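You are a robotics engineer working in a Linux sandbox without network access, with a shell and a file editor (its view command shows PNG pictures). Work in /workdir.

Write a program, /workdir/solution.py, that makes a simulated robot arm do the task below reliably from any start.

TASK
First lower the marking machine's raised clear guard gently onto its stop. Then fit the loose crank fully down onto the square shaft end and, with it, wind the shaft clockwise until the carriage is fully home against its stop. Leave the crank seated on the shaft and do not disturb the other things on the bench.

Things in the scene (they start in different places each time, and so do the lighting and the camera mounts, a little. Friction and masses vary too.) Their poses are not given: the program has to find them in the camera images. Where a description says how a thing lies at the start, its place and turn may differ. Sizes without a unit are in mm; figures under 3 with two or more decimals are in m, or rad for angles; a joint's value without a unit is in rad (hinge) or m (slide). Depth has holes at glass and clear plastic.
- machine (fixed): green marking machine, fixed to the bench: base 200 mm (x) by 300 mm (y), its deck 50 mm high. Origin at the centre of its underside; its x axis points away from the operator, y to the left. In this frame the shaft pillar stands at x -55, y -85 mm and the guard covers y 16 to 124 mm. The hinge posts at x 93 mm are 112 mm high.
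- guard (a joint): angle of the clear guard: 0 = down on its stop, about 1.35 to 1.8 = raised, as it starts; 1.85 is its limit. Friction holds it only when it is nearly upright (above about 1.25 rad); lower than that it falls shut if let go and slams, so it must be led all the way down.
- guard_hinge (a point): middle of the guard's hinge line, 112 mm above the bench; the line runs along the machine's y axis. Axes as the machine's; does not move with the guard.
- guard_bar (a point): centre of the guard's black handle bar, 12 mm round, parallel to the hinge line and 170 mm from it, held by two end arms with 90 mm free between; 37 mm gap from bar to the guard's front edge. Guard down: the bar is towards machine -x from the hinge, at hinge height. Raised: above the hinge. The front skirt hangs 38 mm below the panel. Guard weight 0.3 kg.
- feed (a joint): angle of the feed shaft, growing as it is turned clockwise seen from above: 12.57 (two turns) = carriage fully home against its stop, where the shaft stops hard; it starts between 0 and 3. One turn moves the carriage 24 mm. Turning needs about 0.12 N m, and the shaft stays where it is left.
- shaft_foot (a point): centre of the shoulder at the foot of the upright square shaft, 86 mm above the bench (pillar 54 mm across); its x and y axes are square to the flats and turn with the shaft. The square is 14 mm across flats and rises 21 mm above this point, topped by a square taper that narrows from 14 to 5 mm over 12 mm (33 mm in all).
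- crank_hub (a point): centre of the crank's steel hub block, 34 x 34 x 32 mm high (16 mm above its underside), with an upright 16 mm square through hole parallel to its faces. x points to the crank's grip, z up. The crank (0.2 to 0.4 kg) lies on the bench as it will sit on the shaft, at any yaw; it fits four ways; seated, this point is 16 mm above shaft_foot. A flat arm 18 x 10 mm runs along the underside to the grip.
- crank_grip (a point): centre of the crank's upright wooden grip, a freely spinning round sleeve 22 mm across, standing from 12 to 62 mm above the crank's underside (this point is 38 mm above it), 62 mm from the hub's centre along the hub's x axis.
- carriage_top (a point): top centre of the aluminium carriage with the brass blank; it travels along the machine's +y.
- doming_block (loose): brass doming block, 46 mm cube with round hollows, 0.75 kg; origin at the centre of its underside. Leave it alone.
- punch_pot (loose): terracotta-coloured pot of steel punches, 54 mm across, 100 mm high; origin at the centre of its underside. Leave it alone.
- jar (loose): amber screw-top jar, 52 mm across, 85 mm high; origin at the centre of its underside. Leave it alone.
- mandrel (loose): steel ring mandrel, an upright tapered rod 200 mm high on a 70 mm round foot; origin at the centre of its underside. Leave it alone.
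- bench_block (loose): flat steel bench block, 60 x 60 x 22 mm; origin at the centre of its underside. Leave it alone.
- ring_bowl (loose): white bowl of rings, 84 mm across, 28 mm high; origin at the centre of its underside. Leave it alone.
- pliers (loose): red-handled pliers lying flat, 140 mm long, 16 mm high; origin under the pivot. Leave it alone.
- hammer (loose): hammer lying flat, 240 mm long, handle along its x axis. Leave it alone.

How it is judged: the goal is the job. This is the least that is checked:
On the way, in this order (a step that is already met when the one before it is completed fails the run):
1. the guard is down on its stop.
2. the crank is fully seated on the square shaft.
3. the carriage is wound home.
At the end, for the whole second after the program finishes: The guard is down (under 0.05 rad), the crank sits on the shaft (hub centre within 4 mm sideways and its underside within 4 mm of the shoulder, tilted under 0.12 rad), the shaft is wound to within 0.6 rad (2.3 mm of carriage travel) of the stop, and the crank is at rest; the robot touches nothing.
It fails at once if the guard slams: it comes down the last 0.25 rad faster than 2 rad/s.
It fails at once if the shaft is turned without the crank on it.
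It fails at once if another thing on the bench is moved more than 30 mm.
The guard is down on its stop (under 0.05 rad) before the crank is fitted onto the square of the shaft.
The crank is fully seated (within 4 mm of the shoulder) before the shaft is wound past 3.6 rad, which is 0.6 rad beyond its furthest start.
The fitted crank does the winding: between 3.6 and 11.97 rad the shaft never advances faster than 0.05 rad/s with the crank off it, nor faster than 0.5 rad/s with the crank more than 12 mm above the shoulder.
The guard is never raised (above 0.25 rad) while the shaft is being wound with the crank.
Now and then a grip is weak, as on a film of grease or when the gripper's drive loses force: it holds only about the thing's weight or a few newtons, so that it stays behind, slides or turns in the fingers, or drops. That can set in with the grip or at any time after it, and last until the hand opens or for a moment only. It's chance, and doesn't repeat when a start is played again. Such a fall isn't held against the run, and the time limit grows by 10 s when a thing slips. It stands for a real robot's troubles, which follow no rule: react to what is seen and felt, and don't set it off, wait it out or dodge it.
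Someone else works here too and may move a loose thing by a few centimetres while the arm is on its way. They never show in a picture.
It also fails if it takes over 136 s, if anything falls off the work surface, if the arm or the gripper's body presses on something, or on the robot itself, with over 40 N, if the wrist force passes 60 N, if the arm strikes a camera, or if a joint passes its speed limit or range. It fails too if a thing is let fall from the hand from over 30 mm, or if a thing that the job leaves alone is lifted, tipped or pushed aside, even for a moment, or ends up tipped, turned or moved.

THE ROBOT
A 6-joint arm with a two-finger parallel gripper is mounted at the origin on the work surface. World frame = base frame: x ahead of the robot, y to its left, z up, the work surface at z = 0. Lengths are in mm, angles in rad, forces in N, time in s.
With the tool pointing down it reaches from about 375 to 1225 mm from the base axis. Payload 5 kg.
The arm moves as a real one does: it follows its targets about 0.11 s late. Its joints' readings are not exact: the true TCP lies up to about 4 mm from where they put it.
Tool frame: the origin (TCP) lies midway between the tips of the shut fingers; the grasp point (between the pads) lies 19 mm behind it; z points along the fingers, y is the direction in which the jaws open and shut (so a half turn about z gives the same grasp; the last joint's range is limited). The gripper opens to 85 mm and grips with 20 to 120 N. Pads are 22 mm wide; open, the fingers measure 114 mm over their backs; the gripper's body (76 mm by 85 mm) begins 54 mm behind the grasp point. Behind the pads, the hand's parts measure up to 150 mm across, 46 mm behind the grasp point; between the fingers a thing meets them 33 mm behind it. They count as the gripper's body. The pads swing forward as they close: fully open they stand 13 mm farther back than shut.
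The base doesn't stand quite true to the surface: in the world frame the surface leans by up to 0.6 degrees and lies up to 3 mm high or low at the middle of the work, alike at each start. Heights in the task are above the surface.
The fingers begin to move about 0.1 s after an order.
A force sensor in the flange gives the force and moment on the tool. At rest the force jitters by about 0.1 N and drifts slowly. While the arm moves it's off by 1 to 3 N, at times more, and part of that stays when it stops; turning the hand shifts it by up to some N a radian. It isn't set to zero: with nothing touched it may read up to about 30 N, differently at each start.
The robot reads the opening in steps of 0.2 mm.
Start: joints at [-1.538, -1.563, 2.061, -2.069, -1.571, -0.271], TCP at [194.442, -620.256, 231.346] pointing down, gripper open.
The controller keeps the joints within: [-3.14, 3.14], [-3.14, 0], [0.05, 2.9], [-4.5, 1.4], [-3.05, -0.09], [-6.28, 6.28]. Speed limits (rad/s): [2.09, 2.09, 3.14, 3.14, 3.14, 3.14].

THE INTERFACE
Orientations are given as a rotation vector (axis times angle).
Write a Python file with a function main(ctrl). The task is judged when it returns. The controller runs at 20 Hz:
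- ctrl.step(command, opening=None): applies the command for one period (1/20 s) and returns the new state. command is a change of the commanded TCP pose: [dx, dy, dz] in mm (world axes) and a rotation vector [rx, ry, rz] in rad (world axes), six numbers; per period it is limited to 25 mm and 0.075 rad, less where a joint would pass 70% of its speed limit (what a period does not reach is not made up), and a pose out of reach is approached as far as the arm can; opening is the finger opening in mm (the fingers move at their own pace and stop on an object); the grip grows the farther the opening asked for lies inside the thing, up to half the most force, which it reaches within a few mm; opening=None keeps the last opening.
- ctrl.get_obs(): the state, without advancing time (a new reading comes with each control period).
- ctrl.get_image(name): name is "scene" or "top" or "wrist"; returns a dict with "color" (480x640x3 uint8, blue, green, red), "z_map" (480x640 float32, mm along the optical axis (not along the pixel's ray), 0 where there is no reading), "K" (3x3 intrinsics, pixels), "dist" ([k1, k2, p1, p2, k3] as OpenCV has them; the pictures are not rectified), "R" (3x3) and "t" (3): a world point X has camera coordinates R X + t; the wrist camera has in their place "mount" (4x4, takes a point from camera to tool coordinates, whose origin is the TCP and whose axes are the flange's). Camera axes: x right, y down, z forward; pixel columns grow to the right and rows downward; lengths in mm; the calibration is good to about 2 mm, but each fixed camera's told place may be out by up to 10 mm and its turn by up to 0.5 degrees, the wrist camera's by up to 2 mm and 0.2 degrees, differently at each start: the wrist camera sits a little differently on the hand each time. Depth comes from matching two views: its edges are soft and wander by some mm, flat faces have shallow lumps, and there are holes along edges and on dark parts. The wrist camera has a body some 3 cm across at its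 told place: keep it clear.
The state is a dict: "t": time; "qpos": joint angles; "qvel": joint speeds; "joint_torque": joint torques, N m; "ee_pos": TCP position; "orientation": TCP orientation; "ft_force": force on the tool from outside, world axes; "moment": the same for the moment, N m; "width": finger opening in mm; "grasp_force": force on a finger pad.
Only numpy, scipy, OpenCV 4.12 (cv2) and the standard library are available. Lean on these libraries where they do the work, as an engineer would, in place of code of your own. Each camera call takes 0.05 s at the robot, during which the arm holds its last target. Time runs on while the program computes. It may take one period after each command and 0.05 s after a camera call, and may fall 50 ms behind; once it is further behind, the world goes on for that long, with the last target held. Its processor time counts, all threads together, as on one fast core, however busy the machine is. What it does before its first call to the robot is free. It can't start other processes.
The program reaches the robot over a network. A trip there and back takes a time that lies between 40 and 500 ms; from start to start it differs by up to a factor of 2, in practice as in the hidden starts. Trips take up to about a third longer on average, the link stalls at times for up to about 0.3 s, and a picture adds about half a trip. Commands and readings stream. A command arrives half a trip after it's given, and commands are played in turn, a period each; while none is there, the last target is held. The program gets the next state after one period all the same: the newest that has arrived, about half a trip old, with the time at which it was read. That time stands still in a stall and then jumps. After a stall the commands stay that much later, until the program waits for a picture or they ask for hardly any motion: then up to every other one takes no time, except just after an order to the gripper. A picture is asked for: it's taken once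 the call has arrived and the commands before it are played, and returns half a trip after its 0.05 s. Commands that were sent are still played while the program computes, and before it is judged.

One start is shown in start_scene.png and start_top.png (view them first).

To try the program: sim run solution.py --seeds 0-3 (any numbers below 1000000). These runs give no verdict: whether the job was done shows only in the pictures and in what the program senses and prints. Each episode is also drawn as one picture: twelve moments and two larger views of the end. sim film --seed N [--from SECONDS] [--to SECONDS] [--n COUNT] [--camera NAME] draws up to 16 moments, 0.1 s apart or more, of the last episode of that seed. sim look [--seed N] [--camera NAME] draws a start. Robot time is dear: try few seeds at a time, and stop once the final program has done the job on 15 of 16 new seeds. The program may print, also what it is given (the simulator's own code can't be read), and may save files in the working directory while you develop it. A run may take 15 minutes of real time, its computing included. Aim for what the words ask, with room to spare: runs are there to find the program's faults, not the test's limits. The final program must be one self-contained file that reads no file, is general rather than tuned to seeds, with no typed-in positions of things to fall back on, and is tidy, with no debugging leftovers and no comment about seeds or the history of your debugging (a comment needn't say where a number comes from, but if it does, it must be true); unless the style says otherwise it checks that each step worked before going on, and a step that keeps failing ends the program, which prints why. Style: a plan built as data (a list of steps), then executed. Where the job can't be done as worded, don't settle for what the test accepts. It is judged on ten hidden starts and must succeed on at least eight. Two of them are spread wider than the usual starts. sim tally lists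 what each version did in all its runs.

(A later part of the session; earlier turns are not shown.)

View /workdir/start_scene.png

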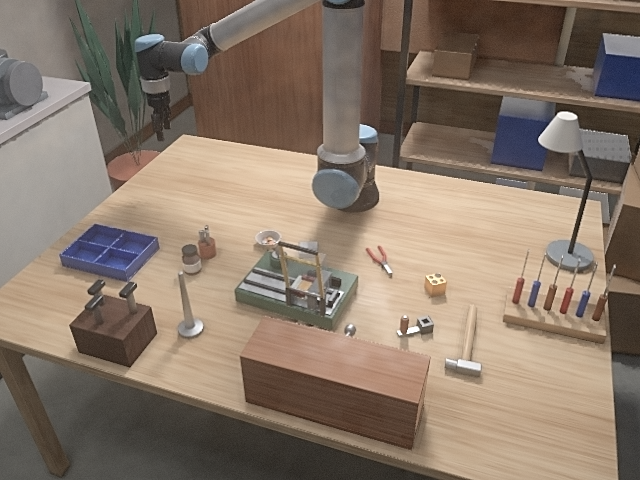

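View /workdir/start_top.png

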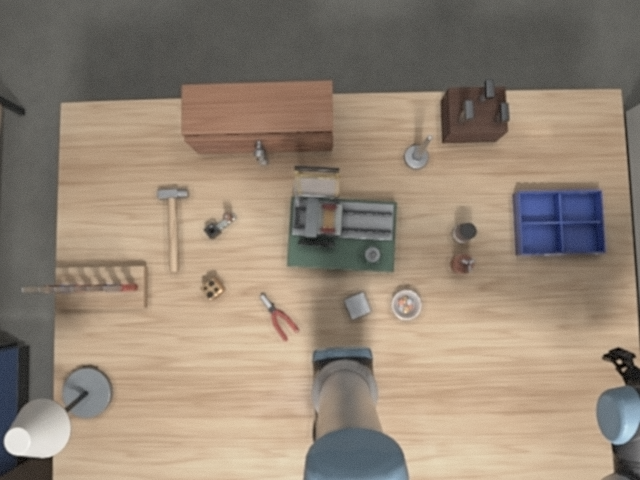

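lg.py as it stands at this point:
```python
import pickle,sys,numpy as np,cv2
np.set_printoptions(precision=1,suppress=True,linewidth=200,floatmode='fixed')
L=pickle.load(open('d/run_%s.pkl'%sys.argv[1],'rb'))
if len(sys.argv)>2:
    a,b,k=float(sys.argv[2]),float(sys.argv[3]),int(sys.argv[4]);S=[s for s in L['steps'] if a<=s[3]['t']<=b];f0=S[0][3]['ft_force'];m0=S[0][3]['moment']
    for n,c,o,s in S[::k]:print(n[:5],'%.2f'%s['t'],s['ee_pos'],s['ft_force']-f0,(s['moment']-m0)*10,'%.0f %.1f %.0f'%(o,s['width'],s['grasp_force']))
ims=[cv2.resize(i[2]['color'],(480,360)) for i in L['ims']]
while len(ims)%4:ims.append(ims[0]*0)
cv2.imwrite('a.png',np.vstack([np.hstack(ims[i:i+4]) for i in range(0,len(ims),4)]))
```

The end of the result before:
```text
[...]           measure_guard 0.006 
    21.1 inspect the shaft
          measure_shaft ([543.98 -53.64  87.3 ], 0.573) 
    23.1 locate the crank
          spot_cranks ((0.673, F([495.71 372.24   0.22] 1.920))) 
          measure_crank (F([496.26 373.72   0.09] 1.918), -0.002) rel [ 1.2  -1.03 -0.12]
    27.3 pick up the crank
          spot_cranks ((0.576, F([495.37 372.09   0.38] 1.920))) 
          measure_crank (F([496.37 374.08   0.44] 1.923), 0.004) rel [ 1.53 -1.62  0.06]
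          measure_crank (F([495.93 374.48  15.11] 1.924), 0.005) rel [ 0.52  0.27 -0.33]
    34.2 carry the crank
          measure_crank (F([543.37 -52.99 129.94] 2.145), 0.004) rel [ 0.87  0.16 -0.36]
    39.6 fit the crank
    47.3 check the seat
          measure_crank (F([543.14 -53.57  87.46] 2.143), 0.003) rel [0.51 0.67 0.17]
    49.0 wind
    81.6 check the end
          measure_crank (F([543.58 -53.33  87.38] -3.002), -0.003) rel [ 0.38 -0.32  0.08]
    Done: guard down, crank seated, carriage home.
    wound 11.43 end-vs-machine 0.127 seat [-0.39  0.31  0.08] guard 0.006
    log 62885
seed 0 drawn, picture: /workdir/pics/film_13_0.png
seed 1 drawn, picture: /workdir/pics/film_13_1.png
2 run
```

```bash
cd /workdir; python3 lg.py 39023 9 27 6; echo; python3 lg.py 39023 49 58 6; echo;  python3 lg.py 39023 61 84 8; echo; python3 lg.py 62885 10 19 6;python3 lg.py 62885 44 47 3;python3 lg.py 62885 79 82 3
```

```text
lower 9.03 [712.4  10.9 289.0] [0.0 0.0 0.0] [0.0 0.0 0.0] 10 36.0 0
lower 9.33 [712.3  10.9 273.7] [ 0.9  0.8 -0.9] [ 0.3 -0.1 -0.2] 10 36.0 0
lower 9.62 [712.3  10.9 269.7] [ 0.6  0.4 -0.6] [ 0.1 -0.2 -0.1] 10 25.1 0
lower 9.93 [712.5  10.9 269.8] [0.9 0.0 0.3] [-0.2 -0.5 -0.7] 10 10.4 43
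lower 10.21 [712.5  10.9 269.8] [0.7 0.1 0.4] [-0.1 -0.5 -0.7] 10 10.4 43
lower 10.53 [711.7  11.1 269.9] [ 1.4  0.2 -0.3] [-0.5 -3.0 -0.6] 10 10.4 43
lower 10.79 [706.6  12.6 270.5] [ 2.3 -0.3 -1.6] [-0.9 -9.7 -0.8] 10 10.4 43
lower 11.06 [696.2  15.7 271.5] [ 5.1  0.4 -1.6] [ -1.6 -16.6  -0.9] 10 10.4 42
lower 11.42 [675.8  21.9 271.8] [4.4 0.1 3.9] [ -0.0 -16.2  -1.2] 10 10.4 42
lower 11.72 [658.3  27.1 269.5] [2.4 1.7 8.4] [  3.3 -10.0  -1.5] 10 10.4 43
lower 12.03 [641.2  32.2 265.5] [1.2 2.0 8.3] [ 5.1 -6.9 -1.9] 10 10.4 42
lower 12.33 [624.1  37.2 259.4] [2.9 3.3 5.3] [  4.6 -13.6  -2.4] 10 10.4 42
lower 12.60 [609.9  41.4 252.7] [2.3 4.2 6.2] [  6.8 -10.4  -2.9] 10 10.4 42
lower 12.93 [594.0  46.2 243.0] [4.3 3.2 1.6] [  5.2 -20.3  -3.6] 10 10.4 41
lower 13.17 [583.6  49.2 235.3] [3.9 4.1 1.8] [  6.9 -20.7  -4.2] 10 10.4 40
lower 13.50 [569.1  53.5 222.1] [ 7.8  5.2 -3.7] [  6.8 -35.8  -6.0] 10 10.4 39
lower 13.82 [557.1  57.1 208.2] [17.2  2.7 -9.2] [  1.6 -65.6  -8.0] 10 10.4 39
lower 14.13 [547.0  60.0 193.2] [ 25.0   2.1 -12.8] [ -4.0 -91.0  -9.5] 10 10.4 38
lower 14.42 [541.8  61.6 183.6] [ 29.7   0.6 -12.4] [  -7.4 -102.3  -10.0] 10 10.2 38
lower 14.73 [540.7  61.9 180.9] [ 26.9  -0.1 -10.7] [ -8.6 -93.8  -8.6] 10 10.2 38
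lower 15.03 [539.9  62.2 179.2] [24.8 -0.4 -9.2] [ -8.9 -87.1  -7.8] 10 10.2 38
lower 15.31 [539.3  62.4 177.7] [24.3 -0.7 -8.8] [ -9.2 -86.0  -7.6] 10 10.2 38
lower 15.62 [538.6  62.6 176.0] [23.9 -0.7 -7.5] [ -9.4 -80.8  -6.9] 10 10.2 38
lower 15.82 [538.1  62.7 174.8] [22.2 -0.7 -7.6] [-10.2 -78.5  -6.4] 10 10.2 38
lower 16.22 [537.3  63.0 172.6] [21.5 -0.9 -6.4] [-10.4 -76.5  -6.3] 10 10.2 38
lower 16.51 [536.7  63.2 171.0] [21.7 -0.9 -6.4] [-10.9 -75.9  -6.0] 10 10.2 38
lower 16.83 [536.0  63.4 169.2] [20.1 -1.2 -5.8] [-11.4 -71.6  -5.3] 10 10.2 38
lower 17.13 [535.4  63.6 167.5] [19.6 -1.6 -4.3] [-11.4 -69.4  -5.1] 10 10.2 38
lower 17.43 [534.7  63.8 165.6] [19.9 -2.6 -5.3] [-12.7 -70.9  -4.7] 10 10.2 38
lower 17.73 [533.9  64.0 163.0] [18.2 -1.7 -5.0] [-12.8 -68.1  -4.5] 10 10.2 38
lower 18.02 [532.9  64.3 159.8] [20.6 -2.8 -3.8] [-14.6 -71.2  -4.2] 10 10.2 38
lower 18.26 [532.1  64.5 157.2] [20.6 -3.6 -4.0] [-16.1 -72.8  -3.7] 10 10.2 38
lower 18.62 [531.0  64.8 153.0] [21.3 -3.6 -3.6] [-16.9 -74.0  -3.7] 10 10.2 38
lower 18.91 [530.5  65.0 150.9] [22.1 -3.9 -3.4] [-16.2 -73.8  -3.9] 10 10.2 38
lower 19.22 [530.1  65.1 149.0] [20.9 -3.2 -2.6] [-16.5 -71.7  -3.4] 10 10.2 37
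lower 19.53 [529.7  65.2 147.2] [20.6 -3.6 -2.5] [-16.7 -70.3  -3.3] 10 10.2 37
lower 19.83 [529.3  65.3 145.5] [20.5 -3.5 -2.2] [-16.2 -70.0  -3.5] 10 10.2 37
lower 20.12 [529.0  65.4 143.7] [20.3 -3.5 -1.7] [-16.4 -69.4  -3.3] 10 10.2 37
lower 20.43 [528.6  65.5 141.4] [20.3 -4.3 -1.8] [-17.0 -67.8  -2.8] 10 10.2 37
lower 20.73 [528.2  65.6 138.8] [21.0 -3.6 -1.7] [-16.8 -70.3  -3.4] 10 10.2 37
lower 21.02 [527.8  65.7 136.4] [20.8 -3.7 -1.1] [-17.0 -70.1  -3.1] 10 10.2 37
lower 21.29 [527.6  65.8 134.7] [20.6 -3.7 -0.8] [-17.5 -68.6  -2.8] 10 10.2 37
lower 21.63 [527.3  65.9 132.5] [20.9 -4.0 -1.2] [-17.1 -69.1  -3.0] 10 10.2 37
lower 21.93 [527.1  65.9 130.5] [21.1 -4.1  0.5] [-17.3 -69.0  -2.9] 10 10.2 37
lower 22.14 [526.9  66.0 128.8] [21.1 -4.3 -0.1] [-17.9 -68.7  -2.5] 10 10.2 37
lower 22.50 [526.7  66.0 126.6] [21.0 -4.1  0.3] [-17.5 -68.3  -2.7] 10 10.2 37
lower 22.82 [526.6  66.1 125.1] [21.1 -3.4  0.1] [-17.2 -67.8  -2.9] 10 10.2 37
lower 23.11 [526.5  66.1 123.4] [20.7 -5.0  0.9] [-18.0 -67.3  -2.3] 10 10.2 37
lower 23.34 [526.4  66.1 122.0] [20.9 -4.3  0.8] [-17.7 -67.0  -2.5] 10 10.2 37
lower 23.69 [526.3  66.1 119.9] [20.0 -5.1  1.5] [-17.5 -66.5  -2.4] 10 10.2 37
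lower 24.00 [526.3  66.2 117.8] [20.9 -4.7  1.0] [-17.7 -67.6  -2.6] 10 10.2 37
lower 24.33 [526.2  66.2 115.6] [21.9 -5.5  1.9] [-18.2 -67.9  -2.3] 10 10.2 36
lower 24.62 [526.2  66.2 113.7] [21.2 -4.1  2.3] [-17.6 -66.5  -2.5] 10 10.2 36
lower 24.88 [526.2  66.1 112.2] [21.2 -4.2  2.3] [-17.3 -67.3  -2.7] 10 10.2 36
lower 25.22 [526.4  66.1 110.9] [14.7 -4.3 24.9] [ -6.9 -18.0  -0.4] 10 10.2 38
lower 25.49 [526.4  66.1 110.4] [ 8.3 -3.6 42.7] [ 2.5 25.3  1.6] 11 10.2 40
lower 25.78 [526.5  66.1 110.7] [-0.4 -0.4 27.3] [ 3.7 25.0  1.0] 17 10.2 38
lower 26.12 [526.4  66.1 110.9] [0.5 0.4 1.2] [ -3.8 -13.0  -0.5] 23 12.9 0
lower 26.38 [526.4  66.1 110.9] [0.3 0.3 0.9] [ -4.0 -12.9  -0.5] 24 15.8 0
lower 26.73 [526.3  66.1 110.9] [0.5 0.3 1.0] [ -3.9 -12.9  -0.5] 24 22.9 0
lower 26.92 [526.4  66.1 110.9] [0.5 0.3 1.0] [ -3.9 -13.0  -0.6] 24 24.0 0

fit t 49.03 [502.9 -94.2 129.2] [0.0 0.0 0.0] [0.0 0.0 0.0] 22 32.9 61
fit t 49.33 [502.9 -94.2 129.2] [ 0.1  0.1 -0.1] [-0.1 -0.1  0.0] 22 32.9 61
fit t 49.58 [502.9 -94.2 129.2] [ 0.1 -0.0 -0.1] [-0.1  0.0  0.1] 22 32.9 61
fit t 49.90 [502.9 -94.2 128.7] [ 0.1 -0.6  0.1] [-0.3 -0.0 -0.2] 22 32.9 61
fit t 50.22 [502.7 -94.1 126.3] [-0.2 -0.4 -0.5] [-0.2  0.2 -0.0] 22 32.9 61
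fit t 50.50 [502.7 -94.1 125.5] [-0.3 -0.6 -0.0] [-0.3  0.1 -0.1] 22 32.9 61
fit t 50.73 [502.5 -94.0 123.5] [-0.2 -0.7 -0.0] [-0.3  0.1 -0.1] 22 32.9 61
fit t 51.12 [502.5 -94.0 122.3] [-0.3 -1.1 -0.2] [-0.4  0.2 -0.1] 22 32.9 61
fit t 51.41 [502.3 -93.9 120.2] [-0.2 -0.3 -0.6] [-0.2  0.1 -0.1] 22 32.9 61
fit t 51.72 [502.3 -93.9 118.9] [ 0.0 -0.8  0.1] [-0.4 -0.0 -0.1] 22 32.9 61
fit t 51.96 [502.1 -93.8 117.3] [-0.5 -1.0 -0.8] [-0.3  0.2 -0.0] 22 32.9 61
fit t 52.28 [502.3 -93.9 115.9] [ 0.9 -1.7  0.3] [-2.4 -3.3 -0.1] 22 32.9 61
fit t 52.61 [502.4 -94.0 114.6] [ 3.0 -3.0  0.5] [-5.9 -9.2 -0.4] 22 32.9 61
fit t 52.93 [502.4 -94.0 113.1] [ 2.5 -2.6  0.5] [-5.3 -7.8 -0.4] 22 32.9 61
fit t 53.17 [502.5 -94.1 111.8] [ 1.8 -1.8  1.0] [-4.0 -5.0 -0.3] 22 32.9 61
fit t 53.45 [502.5 -94.1 110.5] [ 1.0 -1.6  1.2] [-3.6 -3.7 -0.2] 22 32.9 61
fit t 53.81 [502.5 -94.2 108.7] [ 0.9 -1.7  0.1] [-2.8 -4.0 -0.3] 22 32.9 61
fit t 54.11 [502.5 -94.2 107.5] [ 1.5 -1.8  0.7] [-2.9 -4.3 -0.3] 22 32.9 61
fit t 54.43 [502.5 -94.2 105.6] [ 1.4 -0.7  1.0] [-2.3 -4.2 -0.2] 22 32.9 61
fit t 54.70 [502.5 -94.2 104.5] [ 1.2 -1.3  0.6] [-2.6 -4.1 -0.3] 22 32.9 61
fit t 55.01 [502.5 -94.2 102.7] [ 0.8 -1.3  0.1] [-2.6 -4.2 -0.2] 22 32.9 61
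fit t 55.33 [502.5 -94.2 101.5] [ 1.3 -1.2  0.3] [-2.6 -4.1 -0.2] 22 32.9 61
fit t 55.57 [502.5 -94.2 100.0] [ 1.6 -1.3  0.2] [-2.7 -4.3 -0.2] 22 32.9 61
fit t 55.87 [502.5 -94.2  98.4] [ 1.2 -1.3  0.4] [-2.7 -4.4 -0.3] 22 32.9 61
fit t 56.22 [502.5 -94.2  96.9] [ 0.9 -1.7 -0.3] [-2.6 -3.7 -0.3] 22 32.9 61
fit t 56.46 [502.5 -94.2  95.6] [ 1.3 -1.6  0.2] [-2.7 -4.3 -0.3] 22 32.9 61
fit t 56.77 [503.1 -94.6  94.6] [-3.9  1.7 20.4] [ 6.6 11.1 -0.0] 22 32.9 63
fit t 57.12 [504.3 -95.2  94.4] [-9.3  5.6 48.0] [17.0 28.1 -0.1] 54 32.9 67
fit t 57.40 [502.7 -94.4  94.7] [-0.1 -0.4  2.2] [-0.2  0.1  0.0] 54 40.0 0
check 57.70 [502.6 -94.3  94.7] [-0.0 -0.3  2.6] [-0.4 -0.0 -0.1] 54 53.9 0

wind 61.03 [ 510.5 -152.9  146.2] [0.0 0.0 0.0] [0.0 0.0 0.0] 42 42.0 0
wind 61.44 [ 510.4 -152.8  122.3] [-0.6 -0.9  0.1] [-0.2  0.1 -0.1] 42 42.0 0
wind 61.80 [ 510.5 -152.9  117.7] [-0.4  0.1 -0.3] [-0.1  0.0 -0.0] 20 42.0 0
wind 62.19 [ 510.5 -152.9  117.7] [-0.2  0.3 -0.4] [-0.1  0.0 -0.1] 20 37.3 0
wind 62.61 [ 510.5 -152.9  117.7] [-0.5  0.2  1.1] [ 0.8  0.5 -0.1] 20 20.4 47
wind 63.03 [ 510.5 -152.9  117.7] [-0.6  0.1  1.0] [ 0.6  0.6 -0.0] 20 20.4 47
wind 63.39 [ 508.0 -153.2  117.8] [0.4 0.1 1.2] [-0.1 -0.5 -0.0] 20 20.4 47
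wind 63.79 [ 496.4 -153.4  118.1] [ 2.7 -4.4 -0.7] [-12.8  -5.9  -0.1] 20 20.4 47
wind 64.23 [ 478.0 -148.5  118.1] [ 0.6 -4.8  0.1] [-14.0  -1.5  -0.2] 20 20.4 47
wind 64.60 [ 465.2 -140.9  118.0] [-0.6 -4.9  0.9] [-13.7   1.7  -0.0] 20 20.4 47
wind 65.02 [ 452.6 -127.9  118.0] [-0.6 -4.3  0.6] [-10.3   1.8  -0.1] 20 20.4 47
wind 65.43 [ 444.3 -111.9  117.9] [-0.4 -3.3  0.7] [-8.7  2.3 -0.1] 20 20.4 47
wind 65.84 [441.0 -94.6 117.8] [ 0.1 -3.0  1.5] [-7.6 -0.0 -0.1] 20 20.4 47
wind 66.22 [441.9 -81.2 117.8] [-0.7 -3.1  1.7] [-7.7 -0.2 -0.1] 20 20.4 47
wind 66.63 [447.5 -64.2 117.7] [-0.2 -3.1  1.2] [-8.4  0.7 -0.1] 20 20.4 47
wind 67.01 [456.5 -50.7 117.5] [-1.2 -3.4  1.7] [-8.5  2.4 -0.1] 20 20.4 47
wind 67.42 [469.9 -39.2 117.4] [-1.9 -2.3  2.7] [-6.4  5.5 -0.0] 20 20.4 47
wind 67.84 [486.6 -31.8 117.3] [-2.8 -0.3  4.2] [-1.8  8.3 -0.0] 20 20.4 47
wind 68.22 [502.7 -29.5 117.2] [-4.0  0.9  4.8] [ 2.8  8.6 -0.1] 20 20.4 47
wind 68.62 [520.2 -32.0 117.3] [-2.3  2.9  4.6] [ 7.3  6.7 -0.1] 20 20.4 47
wind 69.03 [536.0 -39.0 117.3] [-1.3  3.8  4.0] [ 8.8  4.2 -0.1] 20 20.4 47
wind 69.40 [548.5 -49.4 117.4] [-0.6  4.1  3.3] [10.1  0.6 -0.0] 20 20.4 47
wind 69.81 [558.6 -63.9 117.5] [1.6 4.4 2.2] [10.3 -4.7 -0.1] 20 20.4 47
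wind 70.21 [564.1 -80.4 117.6] [3.1 2.7 1.0] [ 8.2 -8.4 -0.2] 20 20.4 47
wind 70.61 [564.8 -97.7 117.7] [ 4.0  2.0 -0.1] [  5.6 -11.5  -0.1] 20 20.4 47
wind 71.03 [ 560.3 -115.5  117.8] [ 4.8  0.6 -0.9] [  1.9 -13.0  -0.2] 20 20.4 47
wind 71.42 [ 551.9 -129.9  117.9] [ 5.2  0.0 -0.4] [ -1.3 -12.9  -0.1] 20 20.4 47
wind 71.79 [ 540.3 -141.3  118.0] [ 3.4 -1.2 -1.1] [ -4.0 -11.8  -0.1] 20 20.4 47
wind 72.22 [ 524.1 -150.0  118.1] [ 4.2 -2.3 -1.6] [ -7.2 -10.2  -0.1] 20 20.4 47
wind 72.63 [ 506.4 -153.6  118.2] [ 2.6 -3.5 -0.8] [-10.1  -7.6  -0.1] 20 20.4 47
wind 72.99 [ 490.9 -152.5  118.2] [ 2.0 -4.8 -2.0] [-12.4  -4.7  -0.2] 20 20.4 47
wind 73.44 [ 472.6 -145.7  118.2] [ 0.2 -5.6 -1.0] [-13.6  -0.4  -0.1] 20 20.4 47
wind 73.77 [ 461.2 -137.4  118.1] [-0.2 -3.8 -0.4] [-12.0   1.6  -0.0] 20 20.4 47
wind 74.24 [ 448.5 -121.2  118.1] [-1.3 -3.7 -0.9] [-9.6  3.2 -0.1] 20 20.4 47
wind 74.61 [ 442.8 -106.4  118.0] [-0.7 -3.6  0.3] [-8.2  3.3 -0.1] 20 20.4 47
wind 75.00 [441.1 -89.9 117.9] [-0.4 -2.5 -0.3] [-6.8  0.8 -0.1] 20 20.4 47
wind 75.39 [443.9 -73.2 117.8] [ 0.1 -2.6  0.1] [-7.2  1.0 -0.0] 20 20.4 47
wind 75.82 [451.9 -56.7 117.7] [-1.0 -3.0  0.8] [-7.5  1.8 -0.1] 20 20.4 47
wind 76.24 [464.3 -43.3 117.6] [-1.7 -1.9  0.3] [-6.5  4.2 -0.0] 20 20.4 47
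wind 76.62 [478.5 -34.7 117.5] [-3.5 -1.0  2.4] [-3.4  6.9 -0.0] 20 20.4 47
wind 77.03 [495.2 -30.1 117.4] [-3.3  0.7  2.8] [ 1.0  8.3 -0.1] 20 20.4 47
wind 77.40 [511.4 -30.1 117.4] [-2.1  2.2  4.0] [ 5.2  7.1 -0.0] 20 20.4 47
wind 77.79 [519.7 -31.8 117.4] [-2.4  1.6  3.4] [ 4.9  6.0 -0.0] 20 20.4 47
wind 78.22 [521.1 -32.2 117.4] [-2.4  2.1  3.3] [ 4.8  6.0 -0.1] 20 20.4 47
wind 78.62 [522.3 -32.6 117.4] [-2.7  1.7  2.8] [ 4.6  6.0 -0.1] 20 20.4 47
wind 78.88 [523.1 -32.8 117.4] [-2.6  2.1  2.8] [ 4.7  6.0 -0.0] 20 20.4 47
wind 79.42 [524.2 -33.2 117.4] [-2.5  1.9  3.0] [4.5 6.0 0.0] 20 20.4 47
wind 79.84 [525.7 -33.8 117.4] [-2.2  1.5  3.0] [ 4.6  5.5 -0.1] 20 20.4 47
wind 80.24 [527.0 -34.3 117.5] [-2.1  1.7  2.4] [ 4.7  5.4 -0.1] 20 20.4 47
wind 80.61 [528.0 -34.8 117.5] [-2.1  2.1  2.3] [ 4.8  5.2 -0.1] 20 20.4 47
wind 81.03 [529.2 -35.3 117.5] [-2.1  1.6  1.9] [ 4.2  5.4 -0.0] 20 20.4 47
wind 81.44 [530.3 -35.9 117.5] [-2.5  1.8  1.9] [3.6 5.8 0.0] 20 20.4 47
wind 81.75 [531.1 -36.3 117.5] [-2.4  1.8  2.6] [3.7 5.6 0.0] 20 20.4 47
wind 82.22 [532.5 -36.9 117.4] [-3.6  2.5  3.3] [ 6.0  9.4 -0.0] 20 20.4 47
wind 82.53 [533.2 -37.3 117.4] [-5.0  3.2  4.7] [ 8.9 14.4 -0.1] 20 20.4 47
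wind 83.03 [534.3 -38.0 117.3] [-7.3  5.3  6.1] [13.9 21.8 -0.1] 20 20.4 47
wind 83.36 [535.1 -38.4 117.3] [-8.9  6.2  7.2] [17.6 26.6  0.0] 20 20.4 48
wind 83.83 [535.8 -38.8 117.3] [-8.1  6.4  5.8] [17.4 24.0  0.0] 42 20.4 48

lower 10.01 [632.1 132.2 266.5] [0.0 0.0 0.0] [0.0 0.0 0.0] 10 10.4 46
lower 10.30 [632.0 132.2 266.5] [ 0.9 -0.1 -0.3] [-0.0 -1.8  0.0] 10 10.4 46
lower 10.58 [628.7 131.2 266.2] [ 2.4 -0.6 -2.2] [-1.9 -7.3  0.1] 10 10.4 45
lower 10.92 [615.0 127.4 264.4] [2.1 0.6 3.6] [  1.9 -10.1  -0.1] 10 10.4 46
lower 11.22 [597.9 122.7 260.4] [2.7 0.9 3.8] [  4.4 -12.4  -0.2] 10 10.4 46
lower 11.50 [582.0 118.4 254.8] [2.1 0.5 2.8] [  3.8 -11.3  -0.3] 10 10.4 46
lower 11.81 [565.4 113.8 247.0] [3.2 0.7 0.1] [  4.2 -15.1  -0.2] 10 10.4 46
lower 12.10 [550.6 109.7 238.1] [ 3.9  1.4 -1.9] [  4.9 -16.3  -0.4] 10 10.4 45
lower 12.40 [536.3 105.8 227.3] [1.2 0.2 2.7] [ 3.9 -9.1 -0.7] 10 10.4 46
lower 12.68 [523.9 102.3 215.9] [2.0 0.9 1.4] [  5.0 -13.1  -0.8] 10 10.4 45
lower 12.99 [511.8  99.0 202.1] [3.6 0.4 0.3] [  6.4 -15.8  -1.1] 10 10.4 45
lower 13.26 [502.5  96.4 189.3] [3.1 2.4 0.4] [  6.7 -13.3  -1.5] 10 10.4 44
lower 13.61 [492.4  93.6 171.3] [ 5.3  4.0 -1.7] [ 14.3 -23.9  -3.4] 10 10.4 44
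lower 13.91 [485.8  91.7 155.2] [10.9  7.1 -3.3] [ 22.2 -38.5  -5.4] 10 10.4 43
lower 14.22 [481.0  90.3 138.2] [16.2 10.5 -3.2] [ 30.4 -52.6  -8.2] 10 10.4 43
lower 14.48 [478.9  89.7 127.0] [18.0 12.9 -3.3] [ 34.4 -58.3  -9.8] 10 10.4 43
lower 14.80 [478.2  89.5 121.0] [18.7 11.8 -2.0] [ 32.5 -57.0  -9.2] 10 10.4 42
lower 15.11 [478.0  89.5 118.9] [17.0  9.3 -1.8] [ 28.2 -54.0  -7.4] 10 10.4 42
lower 15.39 [477.9  89.4 117.2] [16.5  8.9 -1.1] [ 25.5 -50.9  -6.5] 10 10.4 42
lower 15.68 [477.7  89.4 114.3] [16.5  8.9 -0.9] [ 24.5 -51.2  -6.1] 10 10.4 42
lower 16.00 [477.5  89.3 110.4] [16.2  8.1 -0.2] [ 23.9 -50.1  -6.0] 10 10.4 42
lower 16.31 [477.4  89.3 108.0] [15.9  8.0  0.1] [ 21.5 -48.6  -5.0] 10 10.4 42
lower 16.58 [477.4  89.3 106.7] [15.1  6.9  0.3] [ 19.8 -46.6  -4.4] 10 10.4 42
lower 16.89 [477.4  89.4 105.7] [14.4  6.0  0.5] [ 17.4 -44.4  -3.4] 10 10.4 42
lower 17.21 [477.5  89.4 104.9] [13.4  5.8  0.5] [ 15.5 -42.9  -2.6] 10 10.4 42
lower 17.52 [477.5  89.4 104.4] [12.0  5.0  4.9] [ 13.2 -31.8  -3.0] 10 10.4 42
lower 17.81 [477.5  89.4 104.1] [ 6.1  4.9 19.3] [ 6.3  2.4 -4.5] 10 10.4 43
lower 18.09 [477.6  89.4 104.4] [0.7 1.4 4.3] [ 3.9 -4.4 -2.2] 16 10.4 42
lower 18.42 [477.5  89.4 104.3] [ 1.8  0.0 -1.4] [  2.2 -11.6   0.1] 22 14.0 0
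lower 18.72 [477.5  89.4 104.3] [ 1.9  0.1 -1.4] [  2.2 -11.5   0.2] 24 20.0 0
lower 18.98 [477.5  89.4 104.3] [ 1.8 -0.1 -1.4] [  2.2 -11.5   0.2] 24 24.0 0
fit t 44.01 [541.3 -51.2 108.6] [0.0 0.0 0.0] [0.0 0.0 0.0] 22 33.1 61
fit t 44.16 [541.3 -51.2 107.6] [0.5 0.3 0.1] [ 0.6 -1.0 -0.1] 22 33.1 61
fit t 44.29 [541.3 -51.1 106.7] [ 0.5  1.1 -0.9] [ 1.2 -2.2 -0.1] 22 33.1 61
fit t 44.45 [541.2 -51.1 105.7] [ 0.7  1.2 -0.1] [ 1.6 -2.7 -0.0] 22 33.1 61
fit t 44.60 [541.2 -51.1 104.8] [ 1.3  1.0 -0.7] [ 1.1 -3.3 -0.1] 22 33.1 61
fit t 44.78 [541.2 -51.0 103.6] [ 1.5  0.7 -0.7] [ 0.7 -4.5 -0.1] 22 33.1 61
fit t 44.92 [541.2 -51.0 102.7] [ 1.5  0.3 -0.3] [ 0.6 -4.8 -0.0] 22 33.1 61
fit t 45.07 [541.2 -51.0 101.9] [ 1.6  0.5 -0.1] [ 0.6 -5.0 -0.1] 22 33.1 61
fit t 45.22 [541.2 -51.0 100.8] [1.4 0.3 0.2] [ 0.3 -5.3 -0.1] 22 33.1 61
fit t 45.38 [541.2 -51.0  99.8] [2.1 0.4 0.2] [-0.3 -5.2 -0.3] 22 33.1 61
fit t 45.52 [541.2 -51.0  98.9] [ 1.8  0.2 -0.1] [-0.8 -4.9 -0.1] 22 33.1 61
fit t 45.67 [541.2 -51.0  97.8] [ 1.6 -0.4  0.0] [-1.3 -5.1 -0.2] 22 33.1 61
fit t 45.81 [541.2 -51.0  97.0] [ 1.5 -0.6 -0.1] [-1.6 -4.6 -0.2] 22 33.1 61
fit t 45.98 [541.2 -51.0  96.0] [ 1.3 -0.3  0.1] [-1.7 -4.4 -0.1] 22 33.1 61
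fit t 46.12 [541.2 -51.0  94.9] [ 1.3  0.3 -0.4] [-1.8 -4.6 -0.2] 22 33.1 61
fit t 46.27 [541.2 -51.0  94.0] [ 1.0 -0.4  0.1] [-1.9 -4.6 -0.1] 22 33.1 61
fit t 46.39 [541.2 -51.0  93.3] [ 1.0 -0.2  0.2] [-1.9 -4.7 -0.2] 22 33.1 61
fit t 46.58 [541.7 -51.2  92.6] [-3.9  1.5 19.6] [ 3.1 12.1 -0.3] 22 33.1 64
fit t 46.71 [542.4 -51.5  92.5] [-5.5  2.8 32.0] [ 5.9 19.2 -0.5] 22 33.1 65
fit t 46.87 [543.1 -51.8  92.3] [-7.3  4.4 46.6] [ 9.1 26.6 -0.5] 54 33.1 67
wind 79.00 [482.5 -60.7 115.3] [0.0 0.0 0.0] [0.0 0.0 0.0] 20 20.4 49
wind 79.14 [482.5 -60.2 115.3] [ 0.1  0.4 -0.0] [-0.1  0.0 -0.1] 20 20.4 49
wind 79.31 [482.4 -59.7 115.3] [0.1 0.2 0.2] [ 0.1 -0.1  0.1] 20 20.4 49
wind 79.45 [482.4 -59.3 115.3] [-0.1  0.4  0.3] [0.1 0.1 0.0] 20 20.4 49
wind 79.59 [482.3 -58.9 115.3] [-0.5  0.1  0.5] [0.1 0.3 0.1] 20 20.4 49
wind 79.76 [482.3 -58.4 115.3] [ 0.0 -0.4  0.3] [-1.4  0.4  0.0] 20 20.4 49
wind 79.89 [482.3 -58.1 115.3] [-0.2 -0.9  0.1] [-3.7  0.5  0.1] 20 20.4 49
wind 80.06 [482.2 -57.6 115.3] [-0.7 -2.1 -0.4] [-7.0  0.5  0.2] 20 20.4 49
wind 80.18 [482.2 -57.2 115.3] [-0.5 -2.5 -0.5] [-9.1  0.8  0.2] 20 20.4 49
wind 80.33 [482.2 -56.8 115.4] [-0.4 -3.5 -0.8] [-11.5   1.2   0.1] 20 20.4 49
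wind 80.51 [482.2 -56.3 115.4] [-0.5 -4.6 -1.2] [-15.2   1.7   0.2] 20 20.4 49
wind 80.62 [482.2 -55.9 115.4] [-1.0 -5.7 -1.1] [-17.5   2.1   0.1] 20 20.4 49
wind 80.80 [482.2 -55.5 115.4] [-1.3 -6.6 -1.1] [-20.0   2.8   0.2] 20 20.4 49
wind 80.93 [482.2 -55.1 115.4] [-1.4 -7.0 -1.3] [-22.7   3.4   0.2] 20 20.4 49
wind 81.12 [482.2 -54.6 115.4] [-1.3 -8.6 -1.4] [-25.9   3.8   0.1] 42 20.4 49
wind 81.26 [482.2 -54.7 115.4] [-1.1 -6.6 -0.6] [-18.4   2.2   0.1] 42 20.4 49
wind 81.38 [482.1 -55.8 115.3] [-0.2  1.2 -1.4] [ 4.0 -0.5  0.1] 42 22.9 1
wind 81.57 [482.1 -55.8 115.2] [ 0.9  2.6 -1.0] [ 7.0 -3.6  0.1] 42 42.0 0
check 81.72 [482.1 -55.8 115.2] [ 0.7  2.6 -1.3] [ 7.0 -3.6  0.1] 42 42.0 0
check 81.86 [482.1 -55.8 115.2] [ 1.1  2.7 -1.0] [ 7.0 -3.7  0.1] 42 42.0 0
```

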